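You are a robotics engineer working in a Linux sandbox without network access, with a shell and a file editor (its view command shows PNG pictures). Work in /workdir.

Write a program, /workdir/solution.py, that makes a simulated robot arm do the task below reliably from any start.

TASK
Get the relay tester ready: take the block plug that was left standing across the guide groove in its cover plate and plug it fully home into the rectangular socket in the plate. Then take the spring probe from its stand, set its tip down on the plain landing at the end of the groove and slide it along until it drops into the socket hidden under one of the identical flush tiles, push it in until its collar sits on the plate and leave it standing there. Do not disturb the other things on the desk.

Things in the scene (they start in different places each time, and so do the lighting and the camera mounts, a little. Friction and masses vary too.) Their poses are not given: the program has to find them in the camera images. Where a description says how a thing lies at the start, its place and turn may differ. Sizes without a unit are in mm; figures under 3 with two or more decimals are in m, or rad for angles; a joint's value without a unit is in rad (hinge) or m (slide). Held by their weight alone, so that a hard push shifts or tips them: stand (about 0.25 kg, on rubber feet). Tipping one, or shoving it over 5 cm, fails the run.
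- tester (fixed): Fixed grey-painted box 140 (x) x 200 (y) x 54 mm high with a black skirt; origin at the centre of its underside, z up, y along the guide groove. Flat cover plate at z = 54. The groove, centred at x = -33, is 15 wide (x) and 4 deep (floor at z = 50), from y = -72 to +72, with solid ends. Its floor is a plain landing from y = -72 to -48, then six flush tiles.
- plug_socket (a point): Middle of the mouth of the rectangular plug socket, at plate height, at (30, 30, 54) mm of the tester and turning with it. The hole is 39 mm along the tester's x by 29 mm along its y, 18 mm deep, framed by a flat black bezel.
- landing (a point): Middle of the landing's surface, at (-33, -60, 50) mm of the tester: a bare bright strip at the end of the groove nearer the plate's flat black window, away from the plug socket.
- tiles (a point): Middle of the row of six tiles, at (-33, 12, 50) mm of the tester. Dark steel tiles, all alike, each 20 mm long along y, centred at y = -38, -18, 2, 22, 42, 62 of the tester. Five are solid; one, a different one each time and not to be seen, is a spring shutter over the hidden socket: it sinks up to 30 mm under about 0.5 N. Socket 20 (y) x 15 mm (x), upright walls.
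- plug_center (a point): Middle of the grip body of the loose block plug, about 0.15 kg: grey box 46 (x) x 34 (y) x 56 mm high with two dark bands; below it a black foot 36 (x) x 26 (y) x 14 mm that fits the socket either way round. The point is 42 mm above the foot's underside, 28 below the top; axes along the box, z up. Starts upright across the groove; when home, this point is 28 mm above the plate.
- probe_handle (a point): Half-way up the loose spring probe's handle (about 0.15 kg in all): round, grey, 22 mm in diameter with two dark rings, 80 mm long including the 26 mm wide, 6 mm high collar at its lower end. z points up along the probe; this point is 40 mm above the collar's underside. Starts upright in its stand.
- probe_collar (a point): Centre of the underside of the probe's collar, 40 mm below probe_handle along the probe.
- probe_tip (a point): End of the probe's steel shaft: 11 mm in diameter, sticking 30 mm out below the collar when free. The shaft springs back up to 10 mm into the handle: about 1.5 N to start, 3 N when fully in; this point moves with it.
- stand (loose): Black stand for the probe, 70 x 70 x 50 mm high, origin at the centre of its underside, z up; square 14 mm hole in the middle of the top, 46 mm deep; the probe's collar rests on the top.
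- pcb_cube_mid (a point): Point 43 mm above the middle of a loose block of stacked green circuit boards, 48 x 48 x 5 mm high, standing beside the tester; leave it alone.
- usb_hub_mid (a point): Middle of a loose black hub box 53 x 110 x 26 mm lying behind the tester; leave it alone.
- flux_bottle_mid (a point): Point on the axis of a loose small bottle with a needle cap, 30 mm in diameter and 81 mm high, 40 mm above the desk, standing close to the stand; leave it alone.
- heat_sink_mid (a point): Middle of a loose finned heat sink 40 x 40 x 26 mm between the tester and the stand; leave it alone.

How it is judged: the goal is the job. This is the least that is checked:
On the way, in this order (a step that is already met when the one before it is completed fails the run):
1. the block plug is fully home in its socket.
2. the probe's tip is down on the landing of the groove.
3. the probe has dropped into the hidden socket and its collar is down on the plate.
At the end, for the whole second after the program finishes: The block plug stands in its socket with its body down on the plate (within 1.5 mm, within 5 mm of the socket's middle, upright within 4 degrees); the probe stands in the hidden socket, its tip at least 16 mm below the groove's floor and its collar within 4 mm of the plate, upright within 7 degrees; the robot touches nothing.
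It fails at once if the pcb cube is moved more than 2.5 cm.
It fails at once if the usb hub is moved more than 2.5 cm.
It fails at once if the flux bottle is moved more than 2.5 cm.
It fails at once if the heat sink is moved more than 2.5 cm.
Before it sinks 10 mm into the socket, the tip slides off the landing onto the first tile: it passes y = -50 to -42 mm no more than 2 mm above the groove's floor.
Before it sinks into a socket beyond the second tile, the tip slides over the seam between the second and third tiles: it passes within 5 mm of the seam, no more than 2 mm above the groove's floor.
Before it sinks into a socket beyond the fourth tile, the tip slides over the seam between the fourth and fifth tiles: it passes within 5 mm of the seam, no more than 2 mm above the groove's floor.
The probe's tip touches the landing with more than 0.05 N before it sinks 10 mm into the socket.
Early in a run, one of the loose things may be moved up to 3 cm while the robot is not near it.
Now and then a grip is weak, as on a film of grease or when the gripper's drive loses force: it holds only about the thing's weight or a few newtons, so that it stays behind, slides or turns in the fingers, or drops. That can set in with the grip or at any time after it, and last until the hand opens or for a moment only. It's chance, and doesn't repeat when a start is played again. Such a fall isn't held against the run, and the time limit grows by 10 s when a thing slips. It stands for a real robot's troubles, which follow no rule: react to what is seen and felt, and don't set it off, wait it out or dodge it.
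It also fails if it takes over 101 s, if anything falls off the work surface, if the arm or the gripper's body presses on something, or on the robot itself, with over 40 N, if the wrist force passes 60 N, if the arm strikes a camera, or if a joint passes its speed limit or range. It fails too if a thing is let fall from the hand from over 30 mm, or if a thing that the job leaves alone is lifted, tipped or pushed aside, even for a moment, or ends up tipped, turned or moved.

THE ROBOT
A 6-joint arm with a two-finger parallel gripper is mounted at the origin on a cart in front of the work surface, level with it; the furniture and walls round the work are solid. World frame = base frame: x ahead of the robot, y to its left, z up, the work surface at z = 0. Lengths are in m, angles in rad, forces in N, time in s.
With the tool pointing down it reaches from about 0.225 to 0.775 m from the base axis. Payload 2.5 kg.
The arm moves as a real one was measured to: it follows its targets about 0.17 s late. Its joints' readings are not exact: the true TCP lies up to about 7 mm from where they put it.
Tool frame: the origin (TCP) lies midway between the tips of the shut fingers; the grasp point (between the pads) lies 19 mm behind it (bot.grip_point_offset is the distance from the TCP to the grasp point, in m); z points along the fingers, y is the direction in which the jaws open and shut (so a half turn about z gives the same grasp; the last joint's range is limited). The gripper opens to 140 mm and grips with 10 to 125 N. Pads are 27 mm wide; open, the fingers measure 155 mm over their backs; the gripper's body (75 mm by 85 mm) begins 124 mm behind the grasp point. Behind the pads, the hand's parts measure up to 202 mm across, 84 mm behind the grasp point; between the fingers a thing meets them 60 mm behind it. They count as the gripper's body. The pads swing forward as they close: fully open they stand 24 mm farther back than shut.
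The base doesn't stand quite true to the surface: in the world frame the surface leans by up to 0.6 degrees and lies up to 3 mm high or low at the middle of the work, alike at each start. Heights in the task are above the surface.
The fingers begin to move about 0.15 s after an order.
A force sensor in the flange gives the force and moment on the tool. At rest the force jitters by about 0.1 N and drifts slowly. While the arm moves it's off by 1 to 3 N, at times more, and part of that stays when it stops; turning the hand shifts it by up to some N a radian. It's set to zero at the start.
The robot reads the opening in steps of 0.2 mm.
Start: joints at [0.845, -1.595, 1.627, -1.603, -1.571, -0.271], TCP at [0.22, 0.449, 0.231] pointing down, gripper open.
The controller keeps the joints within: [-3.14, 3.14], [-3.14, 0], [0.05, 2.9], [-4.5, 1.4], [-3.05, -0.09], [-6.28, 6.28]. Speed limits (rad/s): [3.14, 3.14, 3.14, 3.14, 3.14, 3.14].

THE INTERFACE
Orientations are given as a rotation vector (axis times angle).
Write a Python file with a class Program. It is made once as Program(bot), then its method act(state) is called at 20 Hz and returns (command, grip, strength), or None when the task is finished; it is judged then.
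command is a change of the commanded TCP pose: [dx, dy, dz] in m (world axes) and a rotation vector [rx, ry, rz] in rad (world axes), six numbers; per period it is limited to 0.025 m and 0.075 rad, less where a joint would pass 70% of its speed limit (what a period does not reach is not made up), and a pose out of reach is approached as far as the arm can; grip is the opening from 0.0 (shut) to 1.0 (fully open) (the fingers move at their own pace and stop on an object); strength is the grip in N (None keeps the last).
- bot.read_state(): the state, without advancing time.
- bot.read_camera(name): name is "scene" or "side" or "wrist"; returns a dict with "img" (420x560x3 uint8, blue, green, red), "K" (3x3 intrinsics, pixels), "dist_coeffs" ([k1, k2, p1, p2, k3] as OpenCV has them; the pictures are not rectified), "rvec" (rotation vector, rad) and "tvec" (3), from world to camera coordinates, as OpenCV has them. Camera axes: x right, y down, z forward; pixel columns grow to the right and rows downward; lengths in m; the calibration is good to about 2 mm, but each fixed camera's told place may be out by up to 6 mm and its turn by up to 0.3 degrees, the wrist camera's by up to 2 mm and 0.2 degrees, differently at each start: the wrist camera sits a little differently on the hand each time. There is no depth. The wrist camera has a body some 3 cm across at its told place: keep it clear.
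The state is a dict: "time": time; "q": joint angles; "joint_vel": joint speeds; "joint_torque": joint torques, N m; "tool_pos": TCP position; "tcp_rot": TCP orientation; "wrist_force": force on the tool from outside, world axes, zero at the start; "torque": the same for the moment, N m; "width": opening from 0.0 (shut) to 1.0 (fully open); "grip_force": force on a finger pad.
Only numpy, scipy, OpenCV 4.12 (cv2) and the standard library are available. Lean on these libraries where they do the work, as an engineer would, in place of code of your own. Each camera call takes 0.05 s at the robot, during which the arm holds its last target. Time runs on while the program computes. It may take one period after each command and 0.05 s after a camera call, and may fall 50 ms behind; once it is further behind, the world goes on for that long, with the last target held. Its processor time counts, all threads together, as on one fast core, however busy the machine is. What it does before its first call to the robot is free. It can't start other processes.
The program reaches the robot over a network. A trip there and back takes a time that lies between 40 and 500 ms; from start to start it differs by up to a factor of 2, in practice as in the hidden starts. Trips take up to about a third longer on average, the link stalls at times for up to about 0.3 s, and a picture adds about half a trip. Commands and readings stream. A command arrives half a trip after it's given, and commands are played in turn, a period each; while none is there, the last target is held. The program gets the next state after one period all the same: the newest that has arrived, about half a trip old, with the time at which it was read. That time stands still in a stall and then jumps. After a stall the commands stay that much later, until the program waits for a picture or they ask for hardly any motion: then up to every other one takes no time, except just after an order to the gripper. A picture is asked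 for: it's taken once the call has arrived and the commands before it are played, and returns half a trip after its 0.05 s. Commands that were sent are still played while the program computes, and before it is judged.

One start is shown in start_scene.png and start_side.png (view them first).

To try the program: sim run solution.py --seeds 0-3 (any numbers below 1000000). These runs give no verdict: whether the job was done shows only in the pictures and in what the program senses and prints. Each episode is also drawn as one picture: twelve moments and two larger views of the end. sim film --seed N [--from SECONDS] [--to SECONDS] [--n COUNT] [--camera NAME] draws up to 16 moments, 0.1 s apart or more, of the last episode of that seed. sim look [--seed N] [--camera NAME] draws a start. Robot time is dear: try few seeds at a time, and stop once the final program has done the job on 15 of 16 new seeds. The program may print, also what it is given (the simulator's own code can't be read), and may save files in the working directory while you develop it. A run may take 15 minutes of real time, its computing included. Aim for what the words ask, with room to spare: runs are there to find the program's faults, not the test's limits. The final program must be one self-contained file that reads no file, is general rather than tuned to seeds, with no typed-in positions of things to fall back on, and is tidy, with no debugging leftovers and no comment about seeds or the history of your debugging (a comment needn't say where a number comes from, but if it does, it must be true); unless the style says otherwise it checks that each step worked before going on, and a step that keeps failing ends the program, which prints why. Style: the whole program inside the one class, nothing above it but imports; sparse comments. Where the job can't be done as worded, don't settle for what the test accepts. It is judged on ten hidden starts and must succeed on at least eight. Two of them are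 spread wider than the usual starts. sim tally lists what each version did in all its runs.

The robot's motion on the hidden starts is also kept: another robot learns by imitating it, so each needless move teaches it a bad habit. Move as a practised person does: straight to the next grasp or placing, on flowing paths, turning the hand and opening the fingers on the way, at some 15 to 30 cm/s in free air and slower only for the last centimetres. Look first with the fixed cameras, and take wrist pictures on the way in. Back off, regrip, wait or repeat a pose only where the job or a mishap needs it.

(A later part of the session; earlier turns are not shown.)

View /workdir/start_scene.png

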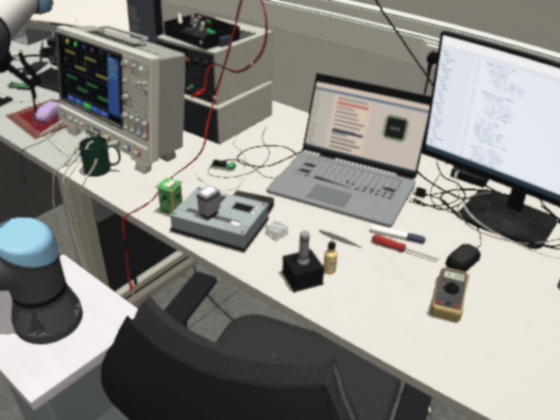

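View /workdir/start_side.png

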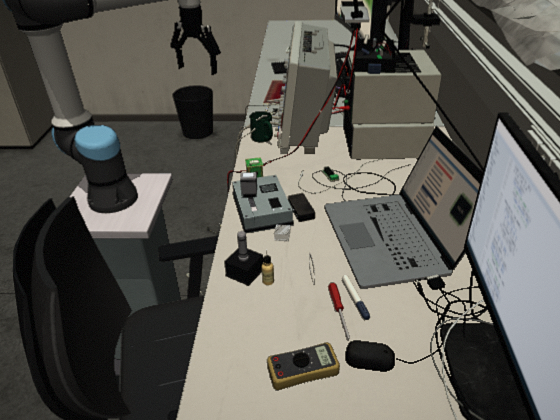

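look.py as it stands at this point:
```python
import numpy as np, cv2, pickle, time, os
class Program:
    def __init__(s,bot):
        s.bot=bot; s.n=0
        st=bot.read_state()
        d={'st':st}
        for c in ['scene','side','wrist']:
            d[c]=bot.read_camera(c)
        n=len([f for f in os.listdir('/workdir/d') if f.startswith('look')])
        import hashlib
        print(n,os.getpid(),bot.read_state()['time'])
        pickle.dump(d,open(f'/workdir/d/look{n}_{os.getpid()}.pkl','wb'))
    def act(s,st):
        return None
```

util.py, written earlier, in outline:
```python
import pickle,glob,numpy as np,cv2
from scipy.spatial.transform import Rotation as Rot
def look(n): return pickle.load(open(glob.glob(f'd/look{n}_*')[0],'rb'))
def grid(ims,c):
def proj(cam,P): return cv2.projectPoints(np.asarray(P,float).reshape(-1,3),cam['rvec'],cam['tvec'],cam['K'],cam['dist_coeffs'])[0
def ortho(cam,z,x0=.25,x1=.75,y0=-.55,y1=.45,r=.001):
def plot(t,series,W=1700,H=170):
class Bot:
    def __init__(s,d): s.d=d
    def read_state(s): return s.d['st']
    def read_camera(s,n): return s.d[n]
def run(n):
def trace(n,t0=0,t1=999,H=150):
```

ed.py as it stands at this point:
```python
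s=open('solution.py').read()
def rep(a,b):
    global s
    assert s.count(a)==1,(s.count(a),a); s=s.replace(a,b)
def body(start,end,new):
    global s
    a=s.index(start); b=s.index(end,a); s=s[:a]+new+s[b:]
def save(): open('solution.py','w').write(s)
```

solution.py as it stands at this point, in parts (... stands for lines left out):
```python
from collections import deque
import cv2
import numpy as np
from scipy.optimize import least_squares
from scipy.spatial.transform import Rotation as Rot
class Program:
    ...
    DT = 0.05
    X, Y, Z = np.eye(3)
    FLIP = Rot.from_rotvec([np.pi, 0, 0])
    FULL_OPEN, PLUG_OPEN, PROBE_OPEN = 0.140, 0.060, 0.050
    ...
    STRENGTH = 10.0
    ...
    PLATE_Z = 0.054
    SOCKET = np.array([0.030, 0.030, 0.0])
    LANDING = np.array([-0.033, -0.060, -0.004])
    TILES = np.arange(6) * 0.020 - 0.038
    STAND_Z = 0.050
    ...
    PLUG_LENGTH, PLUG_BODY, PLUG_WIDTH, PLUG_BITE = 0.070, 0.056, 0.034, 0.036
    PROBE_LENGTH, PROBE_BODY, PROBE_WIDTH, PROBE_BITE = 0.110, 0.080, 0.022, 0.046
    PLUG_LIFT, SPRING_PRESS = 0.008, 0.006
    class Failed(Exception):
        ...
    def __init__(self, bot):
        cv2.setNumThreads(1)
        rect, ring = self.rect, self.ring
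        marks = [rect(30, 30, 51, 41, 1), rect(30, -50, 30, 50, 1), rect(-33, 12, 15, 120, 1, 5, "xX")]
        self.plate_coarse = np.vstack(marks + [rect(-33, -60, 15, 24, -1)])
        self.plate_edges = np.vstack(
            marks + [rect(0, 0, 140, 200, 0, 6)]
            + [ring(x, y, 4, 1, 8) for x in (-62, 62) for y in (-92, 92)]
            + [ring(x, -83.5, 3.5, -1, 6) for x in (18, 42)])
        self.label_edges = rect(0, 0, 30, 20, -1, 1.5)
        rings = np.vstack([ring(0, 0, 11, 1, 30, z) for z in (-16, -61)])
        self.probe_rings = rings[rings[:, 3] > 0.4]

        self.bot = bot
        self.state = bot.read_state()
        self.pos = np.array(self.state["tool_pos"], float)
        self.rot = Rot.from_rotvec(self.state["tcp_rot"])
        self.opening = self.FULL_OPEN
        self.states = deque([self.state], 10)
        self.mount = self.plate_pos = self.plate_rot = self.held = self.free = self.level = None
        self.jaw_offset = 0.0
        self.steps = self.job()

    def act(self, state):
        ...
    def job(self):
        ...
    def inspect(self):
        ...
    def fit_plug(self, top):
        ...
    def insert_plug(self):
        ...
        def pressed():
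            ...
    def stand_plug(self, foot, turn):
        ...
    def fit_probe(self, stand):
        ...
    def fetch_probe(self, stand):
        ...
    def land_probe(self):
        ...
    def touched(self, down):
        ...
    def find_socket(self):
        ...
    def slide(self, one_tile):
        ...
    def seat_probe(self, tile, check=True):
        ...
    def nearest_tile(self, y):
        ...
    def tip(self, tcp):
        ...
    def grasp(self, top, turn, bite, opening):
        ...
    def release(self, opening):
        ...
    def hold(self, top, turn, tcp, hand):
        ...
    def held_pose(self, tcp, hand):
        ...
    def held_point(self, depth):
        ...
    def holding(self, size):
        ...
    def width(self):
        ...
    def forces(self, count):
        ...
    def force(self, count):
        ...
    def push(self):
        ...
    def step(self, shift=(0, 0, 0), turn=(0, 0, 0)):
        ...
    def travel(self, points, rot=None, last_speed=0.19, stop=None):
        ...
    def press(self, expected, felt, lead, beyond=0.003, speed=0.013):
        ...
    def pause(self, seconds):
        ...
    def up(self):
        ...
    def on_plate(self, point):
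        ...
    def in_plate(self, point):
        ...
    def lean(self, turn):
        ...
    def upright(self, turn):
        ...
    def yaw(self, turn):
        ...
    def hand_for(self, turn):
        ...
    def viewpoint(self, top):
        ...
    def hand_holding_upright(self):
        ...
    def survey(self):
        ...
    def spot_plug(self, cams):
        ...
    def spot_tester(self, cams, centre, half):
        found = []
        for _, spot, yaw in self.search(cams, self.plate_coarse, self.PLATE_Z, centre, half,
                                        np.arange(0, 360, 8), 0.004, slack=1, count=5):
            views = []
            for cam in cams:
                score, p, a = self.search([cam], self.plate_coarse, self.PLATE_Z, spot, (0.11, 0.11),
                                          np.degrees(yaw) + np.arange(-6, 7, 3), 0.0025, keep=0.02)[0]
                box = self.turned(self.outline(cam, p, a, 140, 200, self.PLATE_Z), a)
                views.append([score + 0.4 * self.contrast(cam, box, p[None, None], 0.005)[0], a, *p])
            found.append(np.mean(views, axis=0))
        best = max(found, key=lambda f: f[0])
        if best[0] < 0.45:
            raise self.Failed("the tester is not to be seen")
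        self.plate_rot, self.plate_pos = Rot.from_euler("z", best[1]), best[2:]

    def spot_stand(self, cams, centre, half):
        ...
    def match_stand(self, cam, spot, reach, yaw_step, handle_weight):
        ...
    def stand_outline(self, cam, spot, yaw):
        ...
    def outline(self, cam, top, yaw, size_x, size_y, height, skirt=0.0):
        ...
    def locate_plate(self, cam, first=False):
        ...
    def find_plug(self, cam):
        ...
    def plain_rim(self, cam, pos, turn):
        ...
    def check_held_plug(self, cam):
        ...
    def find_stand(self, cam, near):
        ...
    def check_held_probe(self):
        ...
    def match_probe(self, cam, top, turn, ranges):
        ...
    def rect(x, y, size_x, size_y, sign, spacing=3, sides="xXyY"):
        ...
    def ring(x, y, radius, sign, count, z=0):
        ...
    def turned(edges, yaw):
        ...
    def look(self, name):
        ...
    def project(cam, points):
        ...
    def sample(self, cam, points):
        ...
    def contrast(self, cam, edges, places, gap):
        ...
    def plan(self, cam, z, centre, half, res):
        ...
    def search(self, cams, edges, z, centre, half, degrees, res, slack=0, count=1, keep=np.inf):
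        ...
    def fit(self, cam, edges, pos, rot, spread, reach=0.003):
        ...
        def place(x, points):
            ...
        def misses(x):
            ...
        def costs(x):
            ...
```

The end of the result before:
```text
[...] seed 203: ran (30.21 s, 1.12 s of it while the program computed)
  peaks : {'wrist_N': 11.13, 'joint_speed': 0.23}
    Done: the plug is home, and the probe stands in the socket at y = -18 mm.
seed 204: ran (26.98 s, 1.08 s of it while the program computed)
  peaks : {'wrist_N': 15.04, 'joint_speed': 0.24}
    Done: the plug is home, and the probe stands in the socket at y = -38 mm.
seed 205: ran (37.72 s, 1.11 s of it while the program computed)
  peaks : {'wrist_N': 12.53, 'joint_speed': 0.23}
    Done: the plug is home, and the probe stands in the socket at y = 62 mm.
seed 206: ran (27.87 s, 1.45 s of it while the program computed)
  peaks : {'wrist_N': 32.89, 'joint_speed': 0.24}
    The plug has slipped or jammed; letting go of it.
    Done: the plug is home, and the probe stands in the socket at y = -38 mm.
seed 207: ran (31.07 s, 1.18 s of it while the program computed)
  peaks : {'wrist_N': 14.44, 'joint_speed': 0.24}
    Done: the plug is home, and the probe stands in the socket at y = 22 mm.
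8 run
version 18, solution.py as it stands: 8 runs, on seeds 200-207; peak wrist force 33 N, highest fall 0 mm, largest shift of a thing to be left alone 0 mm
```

```bash
cd /workdir; cat > look.py <<'E'
import pickle, os
class Program:
    def __init__(s,bot):
        d={'st':bot.read_state()}
        for c in ['scene','side']: d[c]=bot.read_camera(c)
        pickle.dump(d,open(f'/workdir/d/start_{os.getpid()}.pkl','wb')); print('LOG',os.getpid())
    def act(s,st): return None
E
sim run look.py --seeds 202 | grep LOG; sim run look.py --seeds 300-339 >/dev/null; cat > t5.py <<'E'
from util import *; import re,time,sys
from solution import Program
def starts():
    for f in sorted(glob.glob('d/start_*'))+sorted(glob.glob('d/look*')): yield f,pickle.load(open(f,'rb'))
    seen=set()
    for f in sorted(glob.glob('d/run_*')):
        try: L,P=run(re.findall(r'\d+',f)[0]); k=tuple(P[1]['tvec'].round(4))
        except Exception: continue
        if k not in seen: seen.add(k); yield f,{'st':L[0][0],'scene':P[1],'side':P[2]}
if __name__=='__main__':
  import builtins,solution
  for f,d in starts():
    S=Program(Bot(d)); cams=[S.look('scene'),S.look('side')]; rec=[]
    def mx(a,*r,**k):
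        if not r and 'key' in k and isinstance(a,list) and len(a) in (5,8,12) and len(a[0]) in (2,5): rec.append([round(float(x[0]),2) for x in a])
        return builtins.max(a,*r,**k)
    solution.max=mx; A=(0.55,-0.05),(0.25,0.6); o=''
    try: S.spot_tester(cams,*A); o+='%s %.0f'%(S.plate_pos[:2].round(2),np.degrees(S.yaw(S.plate_rot)))
    except S.Failed: o+='NOTESTER'
    try: o+=str(S.spot_stand(cams,*A)[:2].round(2))
    except S.Failed: o+='NOSTAND'
    print(f[2:12],o,rec[0],np.argmax(rec[1]),sorted(rec[1])[:-3:-1])
E
python3 t5.py; python3 - <<'E'
from util import *
d=pickle.load(open(sorted(glob.glob('d/start_*'))[0],'rb')); cv2.imwrite('a.png',np.vstack([np.hstack([d['scene']['img'],d['side']['img']]),np.hstack([cv2.resize(ortho(d[c],.054,.3,.7,-.25,.283),(560,420)) for c in ('scene','side')])]))
E
```

View /workdir/a.png

```text
    LOG 3602
start_3602 NOTESTER[ 0.53 -0.33] [0.31, 0.35, 0.38, 0.3, 0.34] 0 [1.26, 0.67]
start_3617 [ 0.47 -0.07] -10[ 0.47 -0.44] [0.8, 0.38, 0.34, 0.36, 0.28] 0 [1.33, 0.63]
start_3618 [ 0.49 -0.1 ] -8[ 0.47 -0.41] [0.85, 0.34, 0.38, 0.31, 0.36] 0 [1.36, 0.61]
start_3620 [ 0.47 -0.05] 18[ 0.54 -0.47] [0.76, 0.44, 0.32, 0.35, 0.36] 0 [1.19, 0.68]
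start_3622 [ 0.51 -0.06] 13[ 0.47 -0.46] [0.68, 0.38, 0.36, 0.3, 0.24] 0 [1.19, 0.55]
start_3649 [0.46 0.04] 4[ 0.52 -0.31] [0.61, 0.33, 0.33, 0.34, 0.27] 0 [1.26, 0.58]
start_3652 [0.48 0.02] 3[ 0.42 -0.31] [0.78, 0.33, 0.37, 0.3, 0.29] 0 [1.34, 0.6]
start_3655 [0.46 0.01] 13[ 0.45 -0.36] [0.85, 0.34, 0.35, 0.33, 0.31] 0 [1.35, 0.7]
start_3658 [0.47 0.06] 16[ 0.42 -0.31] [0.8, 0.44, 0.24, 0.23, 0.32] 1 [1.21, 0.55]
start_3681 [0.47 0.01] -16[ 0.47 -0.37] [0.84, 0.37, 0.37, 0.37, 0.34] 0 [1.2, 0.72]
start_3684 [0.49 0.02] 5[ 0.43 -0.33] [0.86, 0.4, 0.39, 0.38, 0.35] 0 [1.31, 0.58]
start_3687 [0.45 0.1 ] 8[ 0.42 -0.32] [0.63, 0.33, 0.33, 0.29, 0.32] 0 [1.25, 0.54]
start_3690 [0.48 0.04] 6[ 0.45 -0.42] [0.73, 0.31, 0.3, 0.3, 0.19] 1 [1.29, 0.57]
start_3714 [ 0.52 -0.05] -16[ 0.44 -0.28] [0.86, 0.36, 0.37, 0.33, 0.34] 0 [1.28, 0.71]
start_3717 [ 0.52 -0.09] 3[ 0.54 -0.45] [0.85, 0.38, 0.34, 0.32, 0.31] 0 [1.27, 0.62]
start_3720 [ 0.49 -0.08] -10[ 0.53 -0.48] [0.71, 0.4, 0.34, 0.35, 0.36] 0 [1.19, 0.65]
start_3723 [ 0.49 -0.08] 10[ 0.44 -0.47] [0.82, 0.38, 0.36, 0.29, 0.36] 0 [1.3, 0.76]
start_3746 [ 0.44 -0.15] 2[ 0.45 -0.41] [0.63, 0.36, 0.33, 0.36, 0.29] 0 [1.27, 0.74]
start_3749 [0.47 0.09] 16[ 0.51 -0.28] [0.59, 0.35, 0.36, 0.32, 0.35] 0 [1.2, 0.65]
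start_3752 [ 0.47 -0.13] 4[ 0.51 -0.48] [0.7, 0.34, 0.29, 0.33, 0.3] 0 [1.32, 0.68]
start_3755 [ 0.47 -0.05] -8[ 0.46 -0.51] [0.81, 0.41, 0.4, 0.36, 0.34] 1 [1.25, 0.68]
start_3778 [0.51 0.03] 19[ 0.48 -0.43] [0.78, 0.36, 0.38, 0.29, 0.35] 0 [1.32, 0.57]
start_3781 [0.46 0.05] 8[ 0.45 -0.45] [0.74, 0.3, 0.37, 0.34, 0.36] 0 [1.33, 0.57]
start_3784 [ 0.49 -0.08] -8[ 0.46 -0.33] [0.78, 0.38, 0.39, 0.4, 0.29] 0 [1.31, 0.57]
start_3787 [0.5  0.02] 8[ 0.46 -0.39] [0.59, 0.33, 0.31, 0.24, 0.26] 0 [1.33, 0.64]
start_3810 [ 0.46 -0.08] -7[ 0.5  -0.33] [0.78, 0.39, 0.37, 0.32, 0.29] 0 [1.18, 0.66]
start_3813 [ 0.51 -0.03] 5[ 0.45 -0.34] [0.74, 0.33, 0.31, 0.34, 0.25] 1 [1.31, 0.57]
start_3816 [ 0.49 -0.05] 16[ 0.43 -0.32] [0.74, 0.38, 0.31, 0.4, 0.37] 0 [1.25, 0.66]
start_3829 [ 0.49 -0.08] 16[ 0.44 -0.32] [0.82, 0.32, 0.31, 0.38, 0.35] 0 [1.27, 0.59]
start_3842 [0.49 0.1 ] 14[ 0.46 -0.43] [0.75, 0.39, 0.36, 0.38, 0.37] 0 [1.32, 0.63]
start_3845 [ 0.48 -0.02] 16[ 0.56 -0.37] [0.79, 0.35, 0.33, 0.34, 0.39] 1 [1.27, 0.6]
start_3853 [ 0.54 -0.07] -15[ 0.41 -0.45] [0.77, 0.37, 0.4, 0.39, 0.32] 1 [1.32, 0.61]
start_3856 [ 0.5  -0.06] -7[ 0.54 -0.44] [0.9, 0.4, 0.33, 0.32, 0.31] 0 [1.12, 0.58]
start_3874 [ 0.46 -0.06] 5[ 0.55 -0.47] [0.78, 0.36, 0.33, 0.39, 0.31] 0 [1.17, 0.61]
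start_3877 [0.53 0.03] 11[ 0.43 -0.5 ] [0.68, 0.43, 0.36, 0.32, 0.33] 0 [1.38, 0.62]
start_3880 [0.5  0.03] -7[ 0.47 -0.31] [0.71, 0.38, 0.3, 0.3, 0.29] 0 [1.34, 0.56]
start_3888 [ 0.48 -0.09] -5[ 0.47 -0.51] [0.77, 0.33, 0.35, 0.27, 0.34] 0 [1.22, 0.54]
start_3906 [ 0.48 -0.01] -5[ 0.43 -0.35] [0.75, 0.41, 0.34, 0.29, 0.35] 0 [1.33, 0.62]
start_3909 [0.48 0.04] 16[ 0.51 -0.51] [0.74, 0.41, 0.41, 0.28, 0.33] 0 [1.31, 0.67]
start_3912 [0.5  0.04] 3[ 0.49 -0.36] [0.8, 0.39, 0.39, 0.3, 0.35] 0 [1.29, 0.74]
start_3925 [ 0.48 -0.09] 13[ 0.51 -0.46] [0.73, 0.36, 0.37, 0.36, 0.32] 0 [1.24, 0.66]
look0_860. [0.46 0.  ] 6[ 0.51 -0.26] [0.85, 0.42, 0.35, 0.35, 0.33] 0 [1.28, 0.59]
look10_993 [ 0.47 -0.07] -16[ 0.47 -0.32] [0.74, 0.38, 0.32, 0.28, 0.27] 0 [1.17, 0.62]
look11_987 [0.51 0.02] 16[ 0.55 -0.42] [0.77, 0.42, 0.3, 0.27, 0.28] 0 [1.27, 0.6]
look1_925. [0.47 0.08] 16[ 0.51 -0.51] [0.73, 0.32, 0.39, 0.29, 0.3] 0 [1.3, 0.59]
look2_922. [ 0.49 -0.05] -12[ 0.51 -0.34] [0.82, 0.41, 0.4, 0.33, 0.29] 0 [1.27, 0.74]
look3_924. [ 0.46 -0.04] 3[ 0.43 -0.36] [0.77, 0.45, 0.34, 0.31, 0.36] 0 [1.26, 0.69]
look4_926. [0.46 0.05] -3[ 0.43 -0.41] [0.76, 0.35, 0.37, 0.37, 0.29] 1 [1.28, 0.57]
look5_955. [0.52 0.05] 8[ 0.5  -0.34] [0.93, 0.44, 0.33, 0.34, 0.37] 0 [1.24, 0.58]
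look6_960. [ 0.45 -0.08] -10[ 0.45 -0.38] [0.67, 0.38, 0.31, 0.33, 0.33] 0 [1.31, 0.6]
look7_958. [ 0.52 -0.04] -3[ 0.52 -0.4 ] [0.8, 0.35, 0.39, 0.31, 0.32] 0 [1.34, 0.68]
look8_964. [ 0.46 -0.01] 11[ 0.54 -0.31] [0.71, 0.36, 0.29, 0.42, 0.32] 0 [1.23, 0.57]
look9_990. [ 0.5  -0.04] 2[ 0.55 -0.4 ] [0.79, 0.35, 0.35, 0.31, 0.31] 1 [1.17, 0.54]
run_1393.p [0.46 0.  ] 6[ 0.51 -0.26] [0.85, 0.43, 0.36, 0.36, 0.33] 0 [1.28, 0.57]
run_1394.p [ 0.49 -0.05] -12[ 0.51 -0.34] [0.82, 0.41, 0.36, 0.32, 0.28] 0 [1.27, 0.74]
run_1481.p [0.52 0.05] 8[ 0.5  -0.34] [0.93, 0.45, 0.32, 0.37, 0.33] 0 [1.24, 0.58]
run_1482.p [ 0.46 -0.04] 3[ 0.43 -0.36] [0.76, 0.45, 0.34, 0.32, 0.36] 0 [1.26, 0.69]
run_1657.p [ 0.52 -0.04] -3[ 0.52 -0.4 ] [0.8, 0.38, 0.35, 0.31, 0.31] 0 [1.34, 0.66]
run_1659.p [0.51 0.02] 16[ 0.55 -0.42] [0.77, 0.41, 0.29, 0.27, 0.27] 0 [1.26, 0.6]
run_1790.p [ 0.47 -0.07] -16[ 0.47 -0.32] [0.74, 0.32, 0.35, 0.28, 0.26] 0 [1.18, 0.63]
run_1793.p [0.5  0.03] -10[ 0.45 -0.36] [0.82, 0.39, 0.41, 0.36, 0.31] 0 [1.34, 0.63]
run_1794.p [ 0.5  -0.04] 2[ 0.55 -0.4 ] [0.79, 0.35, 0.35, 0.31, 0.32] 1 [1.17, 0.55]
run_1852.p [ 0.48 -0.08] 6[ 0.49 -0.38] [0.7, 0.4, 0.33, 0.45, 0.29] 0 [1.33, 0.57]
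run_1861.p [0.47 0.04] 16[ 0.44 -0.3 ] [0.73, 0.34, 0.33, 0.29, 0.24] 0 [1.25, 0.58]
run_1869.p [ 0.5  -0.08] -16[ 0.44 -0.48] [0.8, 0.38, 0.38, 0.33, 0.33] 0 [1.4, 0.64]
run_1877.p [ 0.52 -0.04] -4[ 0.43 -0.44] [0.78, 0.31, 0.43, 0.34, 0.33] 0 [1.26, 0.63]
run_2057.p [ 0.48 -0.1 ] -2[ 0.48 -0.49] [0.74, 0.36, 0.31, 0.33, 0.35] 0 [1.4, 0.6]
run_2059.p [ 0.47 -0.1 ] -15[ 0.53 -0.39] [0.8, 0.42, 0.39, 0.32, 0.29] 0 [1.31, 0.62]
run_2060.p [ 0.45 -0.12] 2[ 0.43 -0.36] [0.59, 0.39, 0.38, 0.29, 0.28] 0 [1.11, 0.62]
run_2062.p [0.5  0.04] -15[ 0.43 -0.49] [0.79, 0.35, 0.37, 0.36, 0.32] 0 [1.32, 0.68]
run_2090.p [ 0.52 -0.09] -3[ 0.42 -0.34] [0.9, 0.39, 0.35, 0.44, 0.39] 0 [1.33, 0.65]
run_2093.p [ 0.45 -0.04] 6[ 0.49 -0.47] [0.62, 0.34, 0.29, 0.33, 0.3] 3 [1.27, 0.6]
run_2106.p [ 0.52 -0.  ] -12[ 0.47 -0.34] [0.83, 0.34, 0.32, 0.3, 0.37] 0 [1.24, 0.6]
run_2114.p [0.45 0.02] 2[ 0.44 -0.41] [0.71, 0.4, 0.31, 0.4, 0.29] 0 [1.3, 0.68]
run_2330.p [0.47 0.08] 16[ 0.51 -0.51] [0.73, 0.4, 0.31, 0.31, 0.29] 0 [1.3, 0.6]
run_3248.p [ 0.46 -0.02] -7[ 0.44 -0.37] [0.87, 0.43, 0.35, 0.35, 0.35] 0 [1.25, 0.55]
run_3335.p [0.51 0.03] 8[ 0.55 -0.38] [0.64, 0.37, 0.39, 0.29, 0.37] 0 [1.31, 0.65]
run_3336.p [ 0.5  -0.03] -13[ 0.49 -0.47] [0.84, 0.38, 0.42, 0.36, 0.32] 0 [1.28, 0.72]
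```

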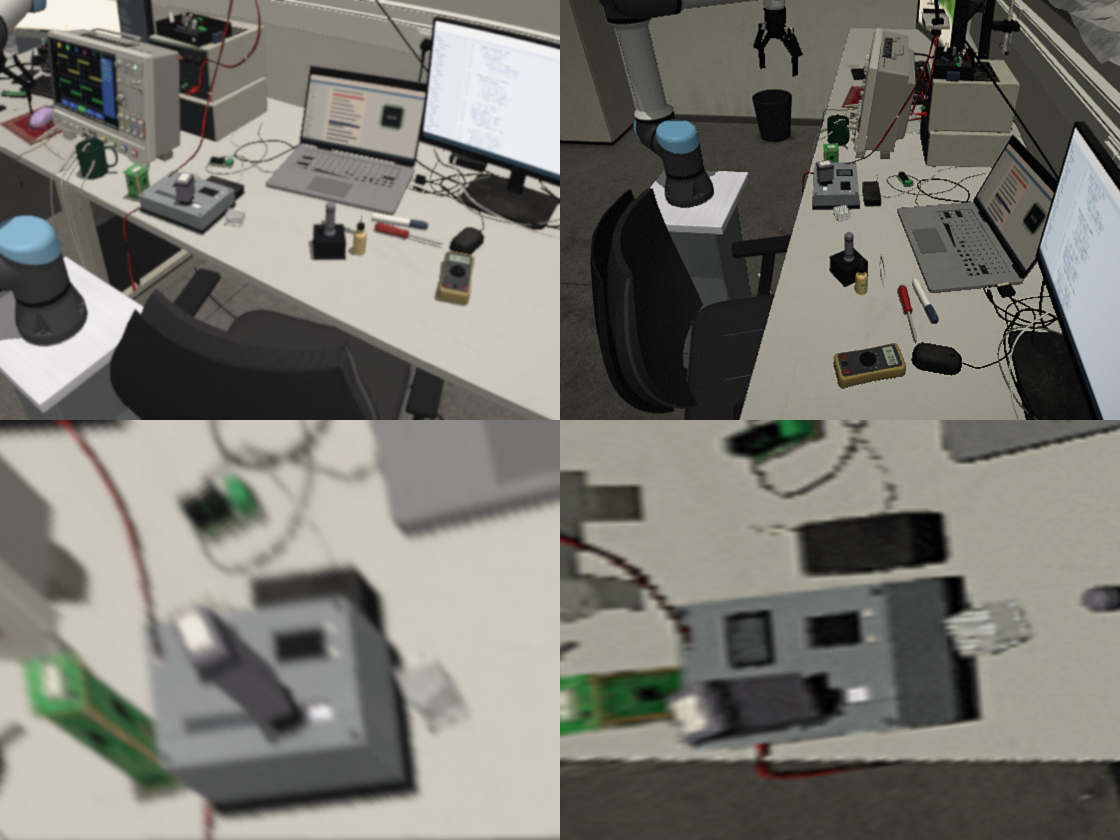

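```bash
cd /workdir; cat > t6.py <<'E'
from t5 import *
A=(0.55,-0.05),(0.25,0.6); res={}
for f,d in starts():
    S=Program(Bot(d)); cams=[S.look('scene'),S.look('side')]; r=S.rect
    try: S.spot_tester(cams,*A); p=S.plate_pos
    except S.Failed: p=np.array([.45,.055,.054])
    base=S.plate_coarse
    M={'base':base,
       'win2':np.vstack([r(30,30,51,41,1),r(30,-50,30,50,1,1.5),r(-33,12,15,120,1,10,'xX'),r(-33,-60,15,24,-1,1.5)]),
       'win3':np.vstack([r(30,30,51,41,1,4),r(30,-50,30,50,1,2),r(-33,12,15,120,1,12,'xX'),r(-33,-60,15,24,-1,1.2)])}
    for k,m in M.items():
      for sl in (1,2):
        c=S.search(cams,m,.054,*A,np.arange(0,360,8),.004,slack=sl,count=12)
        ok=[np.linalg.norm(x[1]-p)<.025 for x in c]; t=c[ok.index(True)][0] if any(ok) else 0
        res.setdefault((k,sl),[]).append((t/max(x[0] for x,o in zip(c,ok) if not o),ok.index(True) if any(ok) else 99))
for k,v in res.items(): v=np.array(v); print(k,v[0],np.sort(v[:,0])[:6].round(2),np.median(v[:,0]).round(2))
E
python3 t6.py
```

```text
('base', 1) [0.9684 1.    ] [0.97 1.11 1.16 1.17 1.17 1.19] 1.44
('base', 2) [1.325 0.   ] [1.17 1.19 1.22 1.26 1.27 1.27] 1.47
('win2', 1) [1.0639 0.    ] [1.06 1.09 1.12 1.22 1.25 1.27] 1.46
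('win2', 2) [1.386 0.   ] [1.09 1.12 1.29 1.29 1.29 1.3 ] 1.5
('win3', 1) [1.1386 0.    ] [1.12 1.12 1.14 1.18 1.23 1.23] 1.52
('win3', 2) [1.4549 0.    ] [1.11 1.12 1.23 1.25 1.36 1.37] 1.56
```

```bash
cd /workdir; python3 - <<'E'
from ed import *
rep("np.arange(0, 360, 8), 0.004, slack=1, count=5)","np.arange(0, 360, 8), 0.004, slack=2, count=8)")
rep("spot, (0.11, 0.11),\n                                          np.degrees(yaw) + np.arange(-6, 7, 3), 0.0025, keep=0.02)","spot, (0.11, 0.11),\n                                          np.degrees(yaw) + np.arange(-9, 10, 3), 0.0025, keep=0.025)")
rep('''        self.plate_coarse = np.vstack(marks + [rect(-33, -60, 15, 24, -1)])
''','''        # The window and the landing count most, as the plug may hide the socket and the tiles.
        self.plate_coarse = np.vstack([rect(30, 30, 51, 41, 1, 4), rect(30, -50, 30, 50, 1, 2),
                                       rect(-33, 12, 15, 120, 1, 10, "xX"), rect(-33, -60, 15, 24, -1, 1.5)])
''')
rep('''        marks = [rect(30, 30, 51, 41, 1), rect(30, -50, 30, 50, 1), rect(-33, 12, 15, 120, 1, 5, "xX")]
''','')
rep('''            marks + [rect(0, 0, 140, 200, 0, 6)]
''','''            [rect(30, 30, 51, 41, 1), rect(30, -50, 30, 50, 1), rect(-33, 12, 15, 120, 1, 5, "xX"),
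             rect(0, 0, 140, 200, 0, 6)]
''')
save()
E
python3 t5.py > t5.txt; head -3 t5.txt; python3 - <<'E'
import re,numpy as np
v=np.array([sorted(eval(re.findall(r'\[0\.\d+,[^\]]*\]',l)[0]))[::-1][:2] for l in open('t5.txt')]); print(len(v),np.sort(v[:,0])[:8],np.sort(v[:,1])[-8:],'NO' in open('t5.txt').read())
E
cat > t7.py <<'E'
from util import *; import re,time
for f in sorted(glob.glob('d/run_*')):
    n=re.findall(r'\d+',f)[0]
    try: S,L,C=load(n); C[3]
    except Exception: continue
    S.bot=Bot({'st':L[0][0],'wrist':C[0],'scene':C[1],'side':C[2]}); S.mount=None; t=time.time(); p,st=S.survey(); t=time.time()-t; pp=S.plate_pos; y=S.yaw(S.plate_rot)
    S.locate_plate(C[3],True); r=S.find_plug(C[3]); e=np.linalg.norm(S.plate_pos-C[4]['plate'][0]) if len(C)>4 else 0
    print(n,'%.1f %.1fdeg | plug %s | vs live %.1f  t %.2f'%(np.linalg.norm(pp-S.plate_pos)*1000,np.degrees(y-S.yaw(S.plate_rot)),r and round(np.linalg.norm(p-r[0])*1000),e*1000,t))
E
python3 t7.py
```

```text
start_3602 [0.46 0.05] 6[ 0.53 -0.33] [0.84, 0.29, 0.36, 0.32, 0.39, 0.34, 0.43, 0.35] 0 [1.26, 0.67]
start_3617 [ 0.47 -0.07] -10[ 0.47 -0.44] [0.87, 0.45, 0.38, 0.31, 0.33, 0.4, 0.32, 0.41] 0 [1.33, 0.63]
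start_3618 [ 0.48 -0.1 ] -7[ 0.47 -0.41] [0.85, 0.38, 0.37, 0.37, 0.38, 0.32, 0.3, 0.35] 0 [1.36, 0.61]
78 [0.63 0.65 0.66 0.69 0.69 0.69 0.69 0.7 ] [0.47 0.48 0.48 0.48 0.48 0.49 0.5  0.5 ] False
1393 5.5 0.3deg | plug 3 | vs live 0.1  t 0.85
1394 7.1 2.4deg | plug 7 | vs live 0.0  t 0.88
1481 11.1 -0.2deg | plug 10 | vs live 0.1  t 0.86
1482 8.5 -0.2deg | plug 6 | vs live 0.1  t 0.94
1654 5.5 0.3deg | plug 3 | vs live 0.0  t 0.86
1656 11.0 -0.3deg | plug 10 | vs live 0.0  t 0.93
1657 6.2 1.0deg | plug 6 | vs live 0.0  t 0.90
1659 11.0 0.7deg | plug 12 | vs live 0.0  t 0.91
1790 7.9 -1.5deg | plug 6 | vs live 0.0  t 0.90
1791 11.0 0.7deg | plug 12 | vs live 0.0  t 0.92
1793 14.0 1.3deg | plug 13 | vs live 0.0  t 0.90
1794 6.6 0.5deg | plug 7 | vs live 0.0  t 0.87
1852 7.6 0.1deg | plug 8 | vs live 0.0  t 0.89
1861 6.7 0.7deg | plug 7 | vs live 0.0  t 0.88
1869 8.1 1.0deg | plug 7 | vs live 0.0  t 0.88
1877 6.9 1.5deg | plug 7 | vs live 0.0  t 0.88
2057 10.7 1.3deg | plug 12 | vs live 0.0  t 0.86
2059 6.6 1.2deg | plug 5 | vs live 0.0  t 0.83
2060 7.8 1.9deg | plug 8 | vs live 0.0  t 0.83
2062 15.3 2.1deg | plug 13 | vs live 0.0  t 0.85
2090 5.8 -0.7deg | plug None | vs live 0.0  t 0.84
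2093 11.8 0.9deg | plug 11 | vs live 0.0  t 0.90
2106 8.5 1.6deg | plug 6 | vs live 0.0  t 0.89
2114 21.1 1.0deg | plug 20 | vs live 0.0  t 0.89
2296 5.6 -0.7deg | plug 19 | vs live 0.0  t 0.91
2297 20.9 1.0deg | plug 20 | vs live 0.0  t 0.86
2330 9.4 0.3deg | plug 8 | vs live 0.0  t 0.86
2331 15.3 2.1deg | plug 13 | vs live 0.0  t 0.81
2482 5.6 -0.7deg | plug 19 | vs live 0.0  t 0.83
2483 20.9 1.0deg | plug 20 | vs live 0.0  t 0.89
2519 9.4 0.3deg | plug 8 | vs live 0.0  t 0.86
2520 15.3 2.1deg | plug 13 | vs live 0.0  t 0.89
3248 14.3 0.2deg | plug 7 | vs live 0.0  t 0.89
3335 11.1 0.3deg | plug 10 | vs live 0.0  t 0.86
3336 9.2 0.8deg | plug 10 | vs live 0.0  t 0.87
```

```bash
cd /workdir; sed -i 's/if best\[0\] < 0.45:/if best[0] < 0.52:/' solution.py; sim run solution.py --seeds 400-407 > f1.txt; sed 's/(forces smoothed.*limit)//' f1.txt | grep -v 'drawn\|printed'; sim tally | tail -1
```

```text
seed 400: ran (31.02 s, 1.22 s of it while the program computed)
  peaks : {'wrist_N': 17.41, 'joint_speed': 0.22}
    Done: the plug is home, and the probe stands in the socket at y = 42 mm.
seed 401: ran (31.1 s, 1.24 s of it while the program computed)
  peaks : {'wrist_N': 9.97, 'joint_speed': 0.22}
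    Done: the plug is home, and the probe stands in the socket at y = -18 mm.
seed 402: ran (37.72 s, 1.44 s of it while the program computed)
  peaks : {'wrist_N': 11.06, 'joint_speed': 0.23}
    The plug has slipped or jammed; letting go of it.
    The plug has slipped or jammed; letting go of it.
    Done: the plug is home, and the probe stands in the socket at y = 2 mm.
seed 403: ran (30.65 s, 1.24 s of it while the program computed)
  peaks : {'wrist_N': 21.06, 'joint_speed': 0.24}
    Done: the plug is home, and the probe stands in the socket at y = 2 mm.
seed 404: ran (28.68 s, 1.32 s of it while the program computed)
  peaks : {'wrist_N': 12.6, 'joint_speed': 0.26}
    Done: the plug is home, and the probe stands in the socket at y = -18 mm.
seed 405: ran (35.09 s, 1.3 s of it while the program computed)
  peaks : {'wrist_N': 14.31, 'joint_speed': 0.24}
    Done: the plug is home, and the probe stands in the socket at y = 42 mm.
seed 406: ran (33.01 s, 1.33 s of it while the program computed)
  peaks : {'wrist_N': 16.26, 'joint_speed': 0.24}
    Done: the plug is home, and the probe stands in the socket at y = 22 mm.
seed 407: ran (29.37 s, 1.29 s of it while the program computed)
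  peaks : {'wrist_N': 10.68, 'joint_speed': 0.25}
    Done: the plug is home, and the probe stands in the socket at y = -18 mm.
8 run
version 20, solution.py as it stands: 8 runs, on seeds 400-407; peak wrist force 21 N, highest fall 1 mm, largest shift of a thing to be left alone 0 mm
```

```bash
cd /workdir; sim run solution.py --seeds 408-415 > f2.txt; sed 's/(forces smoothed.*limit)//' f2.txt | grep -v 'drawn\|printed'; sim tally | tail -1; python3 - <<'E'
from util import *; import re
F=re.findall(r'picture: (\S+)',open('f1.txt').read()+open('f2.txt').read()); ims=[]
for f in F:
    im=cv2.imread(f); o=np.hstack([im[780:960,150:450],cv2.resize(im[810:990,810:960],None,fx=1,fy=1)]); cv2.putText(o,f[-7:-4],(3,18),0,.6,(0,0,255),2); ims.append(o)
cv2.imwrite('a.png',grid(ims,4))
E
```

View /workdir/a.png

```text
seed 408: ran (34.46 s, 1.23 s of it while the program computed)
  peaks : {'wrist_N': 10.97, 'joint_speed': 0.23}
    Done: the plug is home, and the probe stands in the socket at y = 22 mm.
seed 409: ran (34.79 s, 1.34 s of it while the program computed)
  peaks : {'wrist_N': 13.47, 'joint_speed': 0.24}
    Done: the plug is home, and the probe stands in the socket at y = 42 mm.
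seed 410: ran (28.52 s, 1.38 s of it while the program computed)
  peaks : {'wrist_N': 12.35, 'joint_speed': 0.22}
    Done: the plug is home, and the probe stands in the socket at y = -18 mm.
seed 411: ran (34.04 s, 1.43 s of it while the program computed)
  peaks : {'wrist_N': 13.7, 'joint_speed': 0.21}
    The probe has slipped; going back for it.
    The probe has slipped; going back for it.
    Done: the plug is home, and the probe stands in the socket at y = -18 mm.
seed 412: ran (32.62 s, 1.23 s of it while the program computed)
  peaks : {'wrist_N': 14.74, 'joint_speed': 0.23}
    Done: the plug is home, and the probe stands in the socket at y = 2 mm.
seed 413: ran (26.33 s, 1.18 s of it while the program computed)
  peaks : {'wrist_N': 12.02, 'joint_speed': 0.22}
    Done: the plug is home, and the probe stands in the socket at y = -38 mm.
seed 414: ran (26.62 s, 1.24 s of it while the program computed)
  peaks : {'wrist_N': 14.72, 'joint_speed': 0.22}
    The tip did not meet the landing where it should; looking again.
    The tip did not meet the landing where it should; looking again.
    The tip did not meet the landing where it should; looking again.
    The tip did not meet the landing where it should; looking again.
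    Giving up: the probe's tip would not come down on the landing
seed 415: ran (30.52 s, 1.32 s of it while the program computed)
  peaks : {'wrist_N': 13.76, 'joint_speed': 0.23}
    Done: the plug is home, and the probe stands in the socket at y = 2 mm.
8 run
version 20, solution.py as it stands: 16 runs, on seeds 400-415; peak wrist force 21 N, highest fall 1 mm, largest shift of a thing to be left alone 0 mm
```

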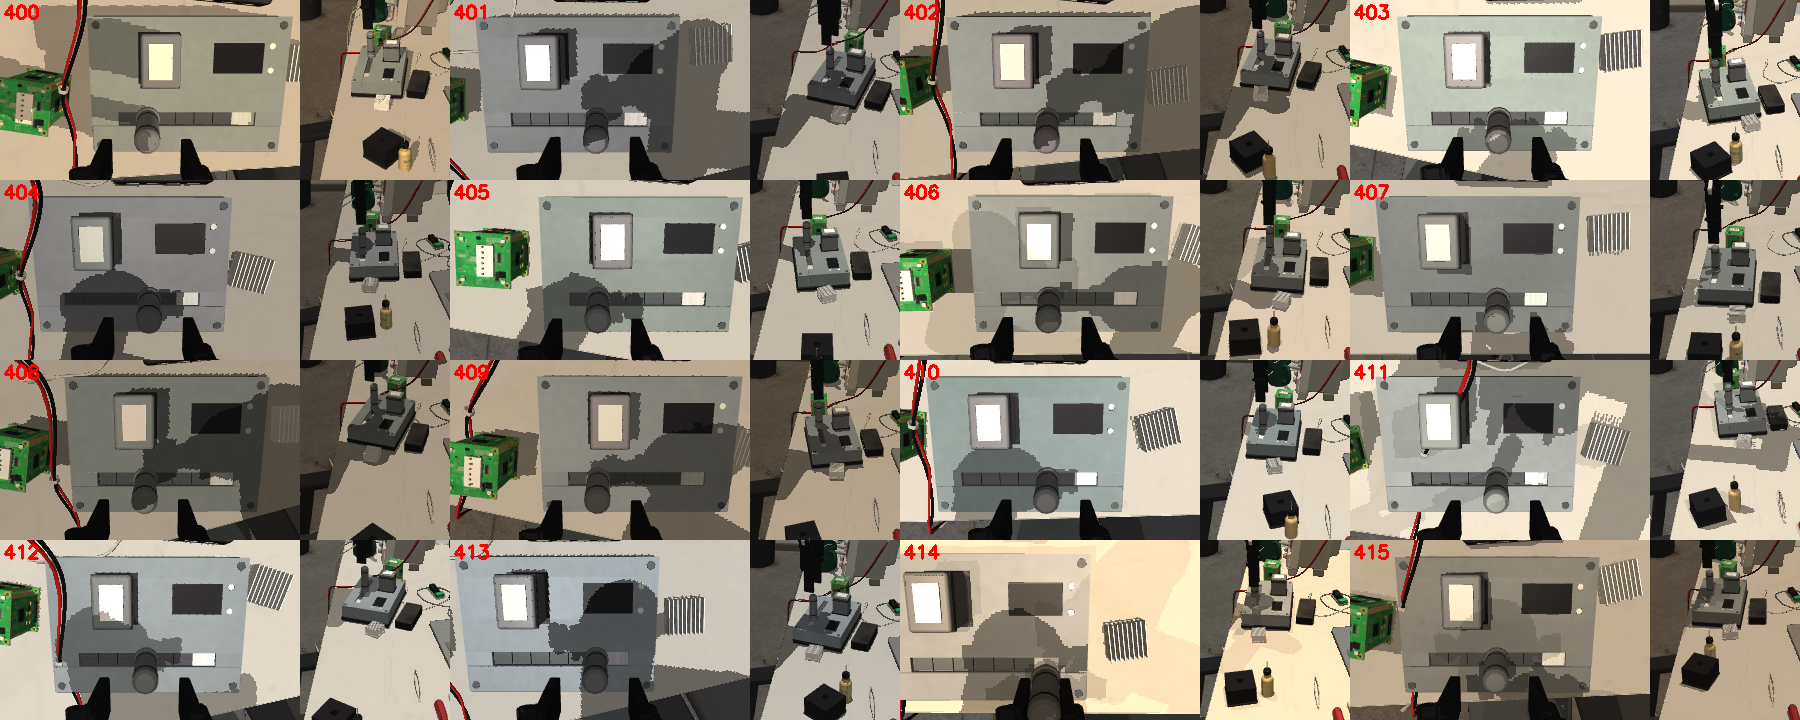

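```bash
cd /workdir; sim film --seed 414 --from 12.5 --to 21.5 --n 16 --camera wrist > o.txt; sim film --seed 414 --from 19 --to 19.4 --n 2 --camera wrist >> o.txt; python3 - <<'E'
from util import *
F=[l.split()[-1] for l in open('o.txt')]; cv2.imwrite('a.png',np.vstack([cv2.imread(f) for f in F]))
E
grep -n 'print(' solution.py; awk 'length>120' solution.py; head -9 solution.py; grep -n '^[^ ]' solution.py
```

View /workdir/a.png

```text
68:            print("Giving up:", why)
89:        print(f"Done: the plug is {'home' if plug else 'out of sight but was felt home'}, "
126:                print("The plug has slipped or jammed; letting go of it.")
202:            print("The probe has slipped; going back for it.")
223:            print("The tip did not meet the landing where it should; looking again.")
242:                print("The probe has left the fingers.")
245:            print("The slide did not go as expected; the probe's place was measured again.")
251:                print("The socket was missed; sliding again.")
from collections import deque

import cv2
import numpy as np
from scipy.optimize import least_squares
from scipy.spatial.transform import Rotation as Rot


class Program:
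1:from collections import deque
3:import cv2
4:import numpy as np
5:from scipy.optimize import least_squares
6:from scipy.spatial.transform import Rotation as Rot
9:class Program:
```

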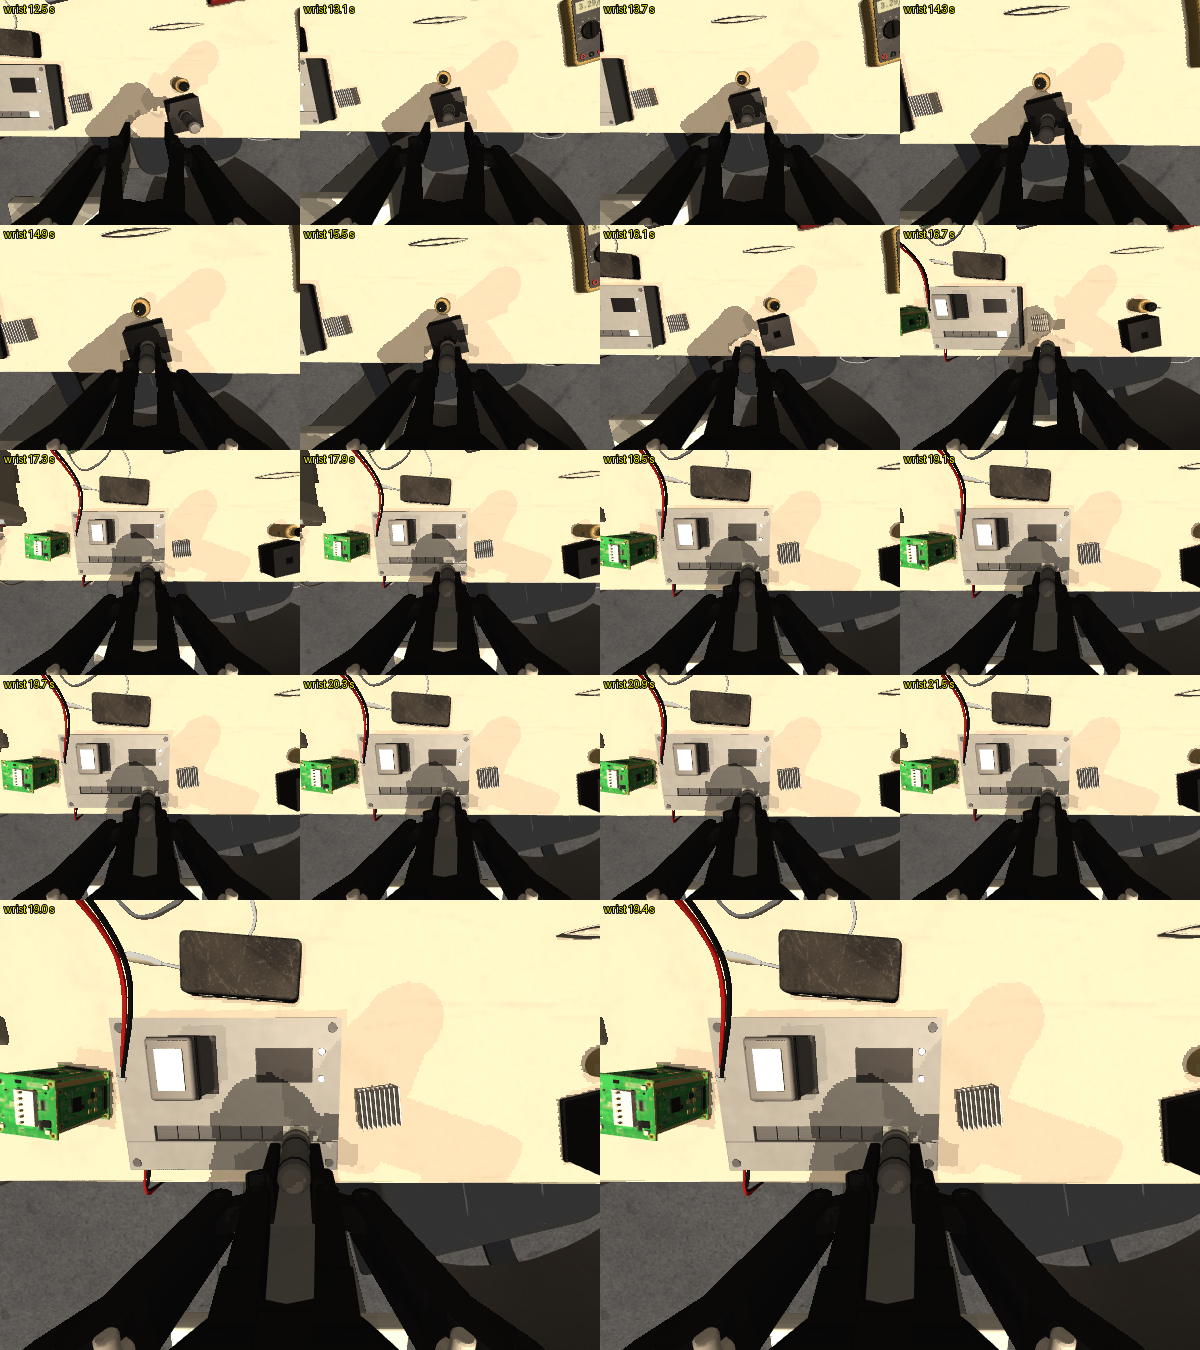

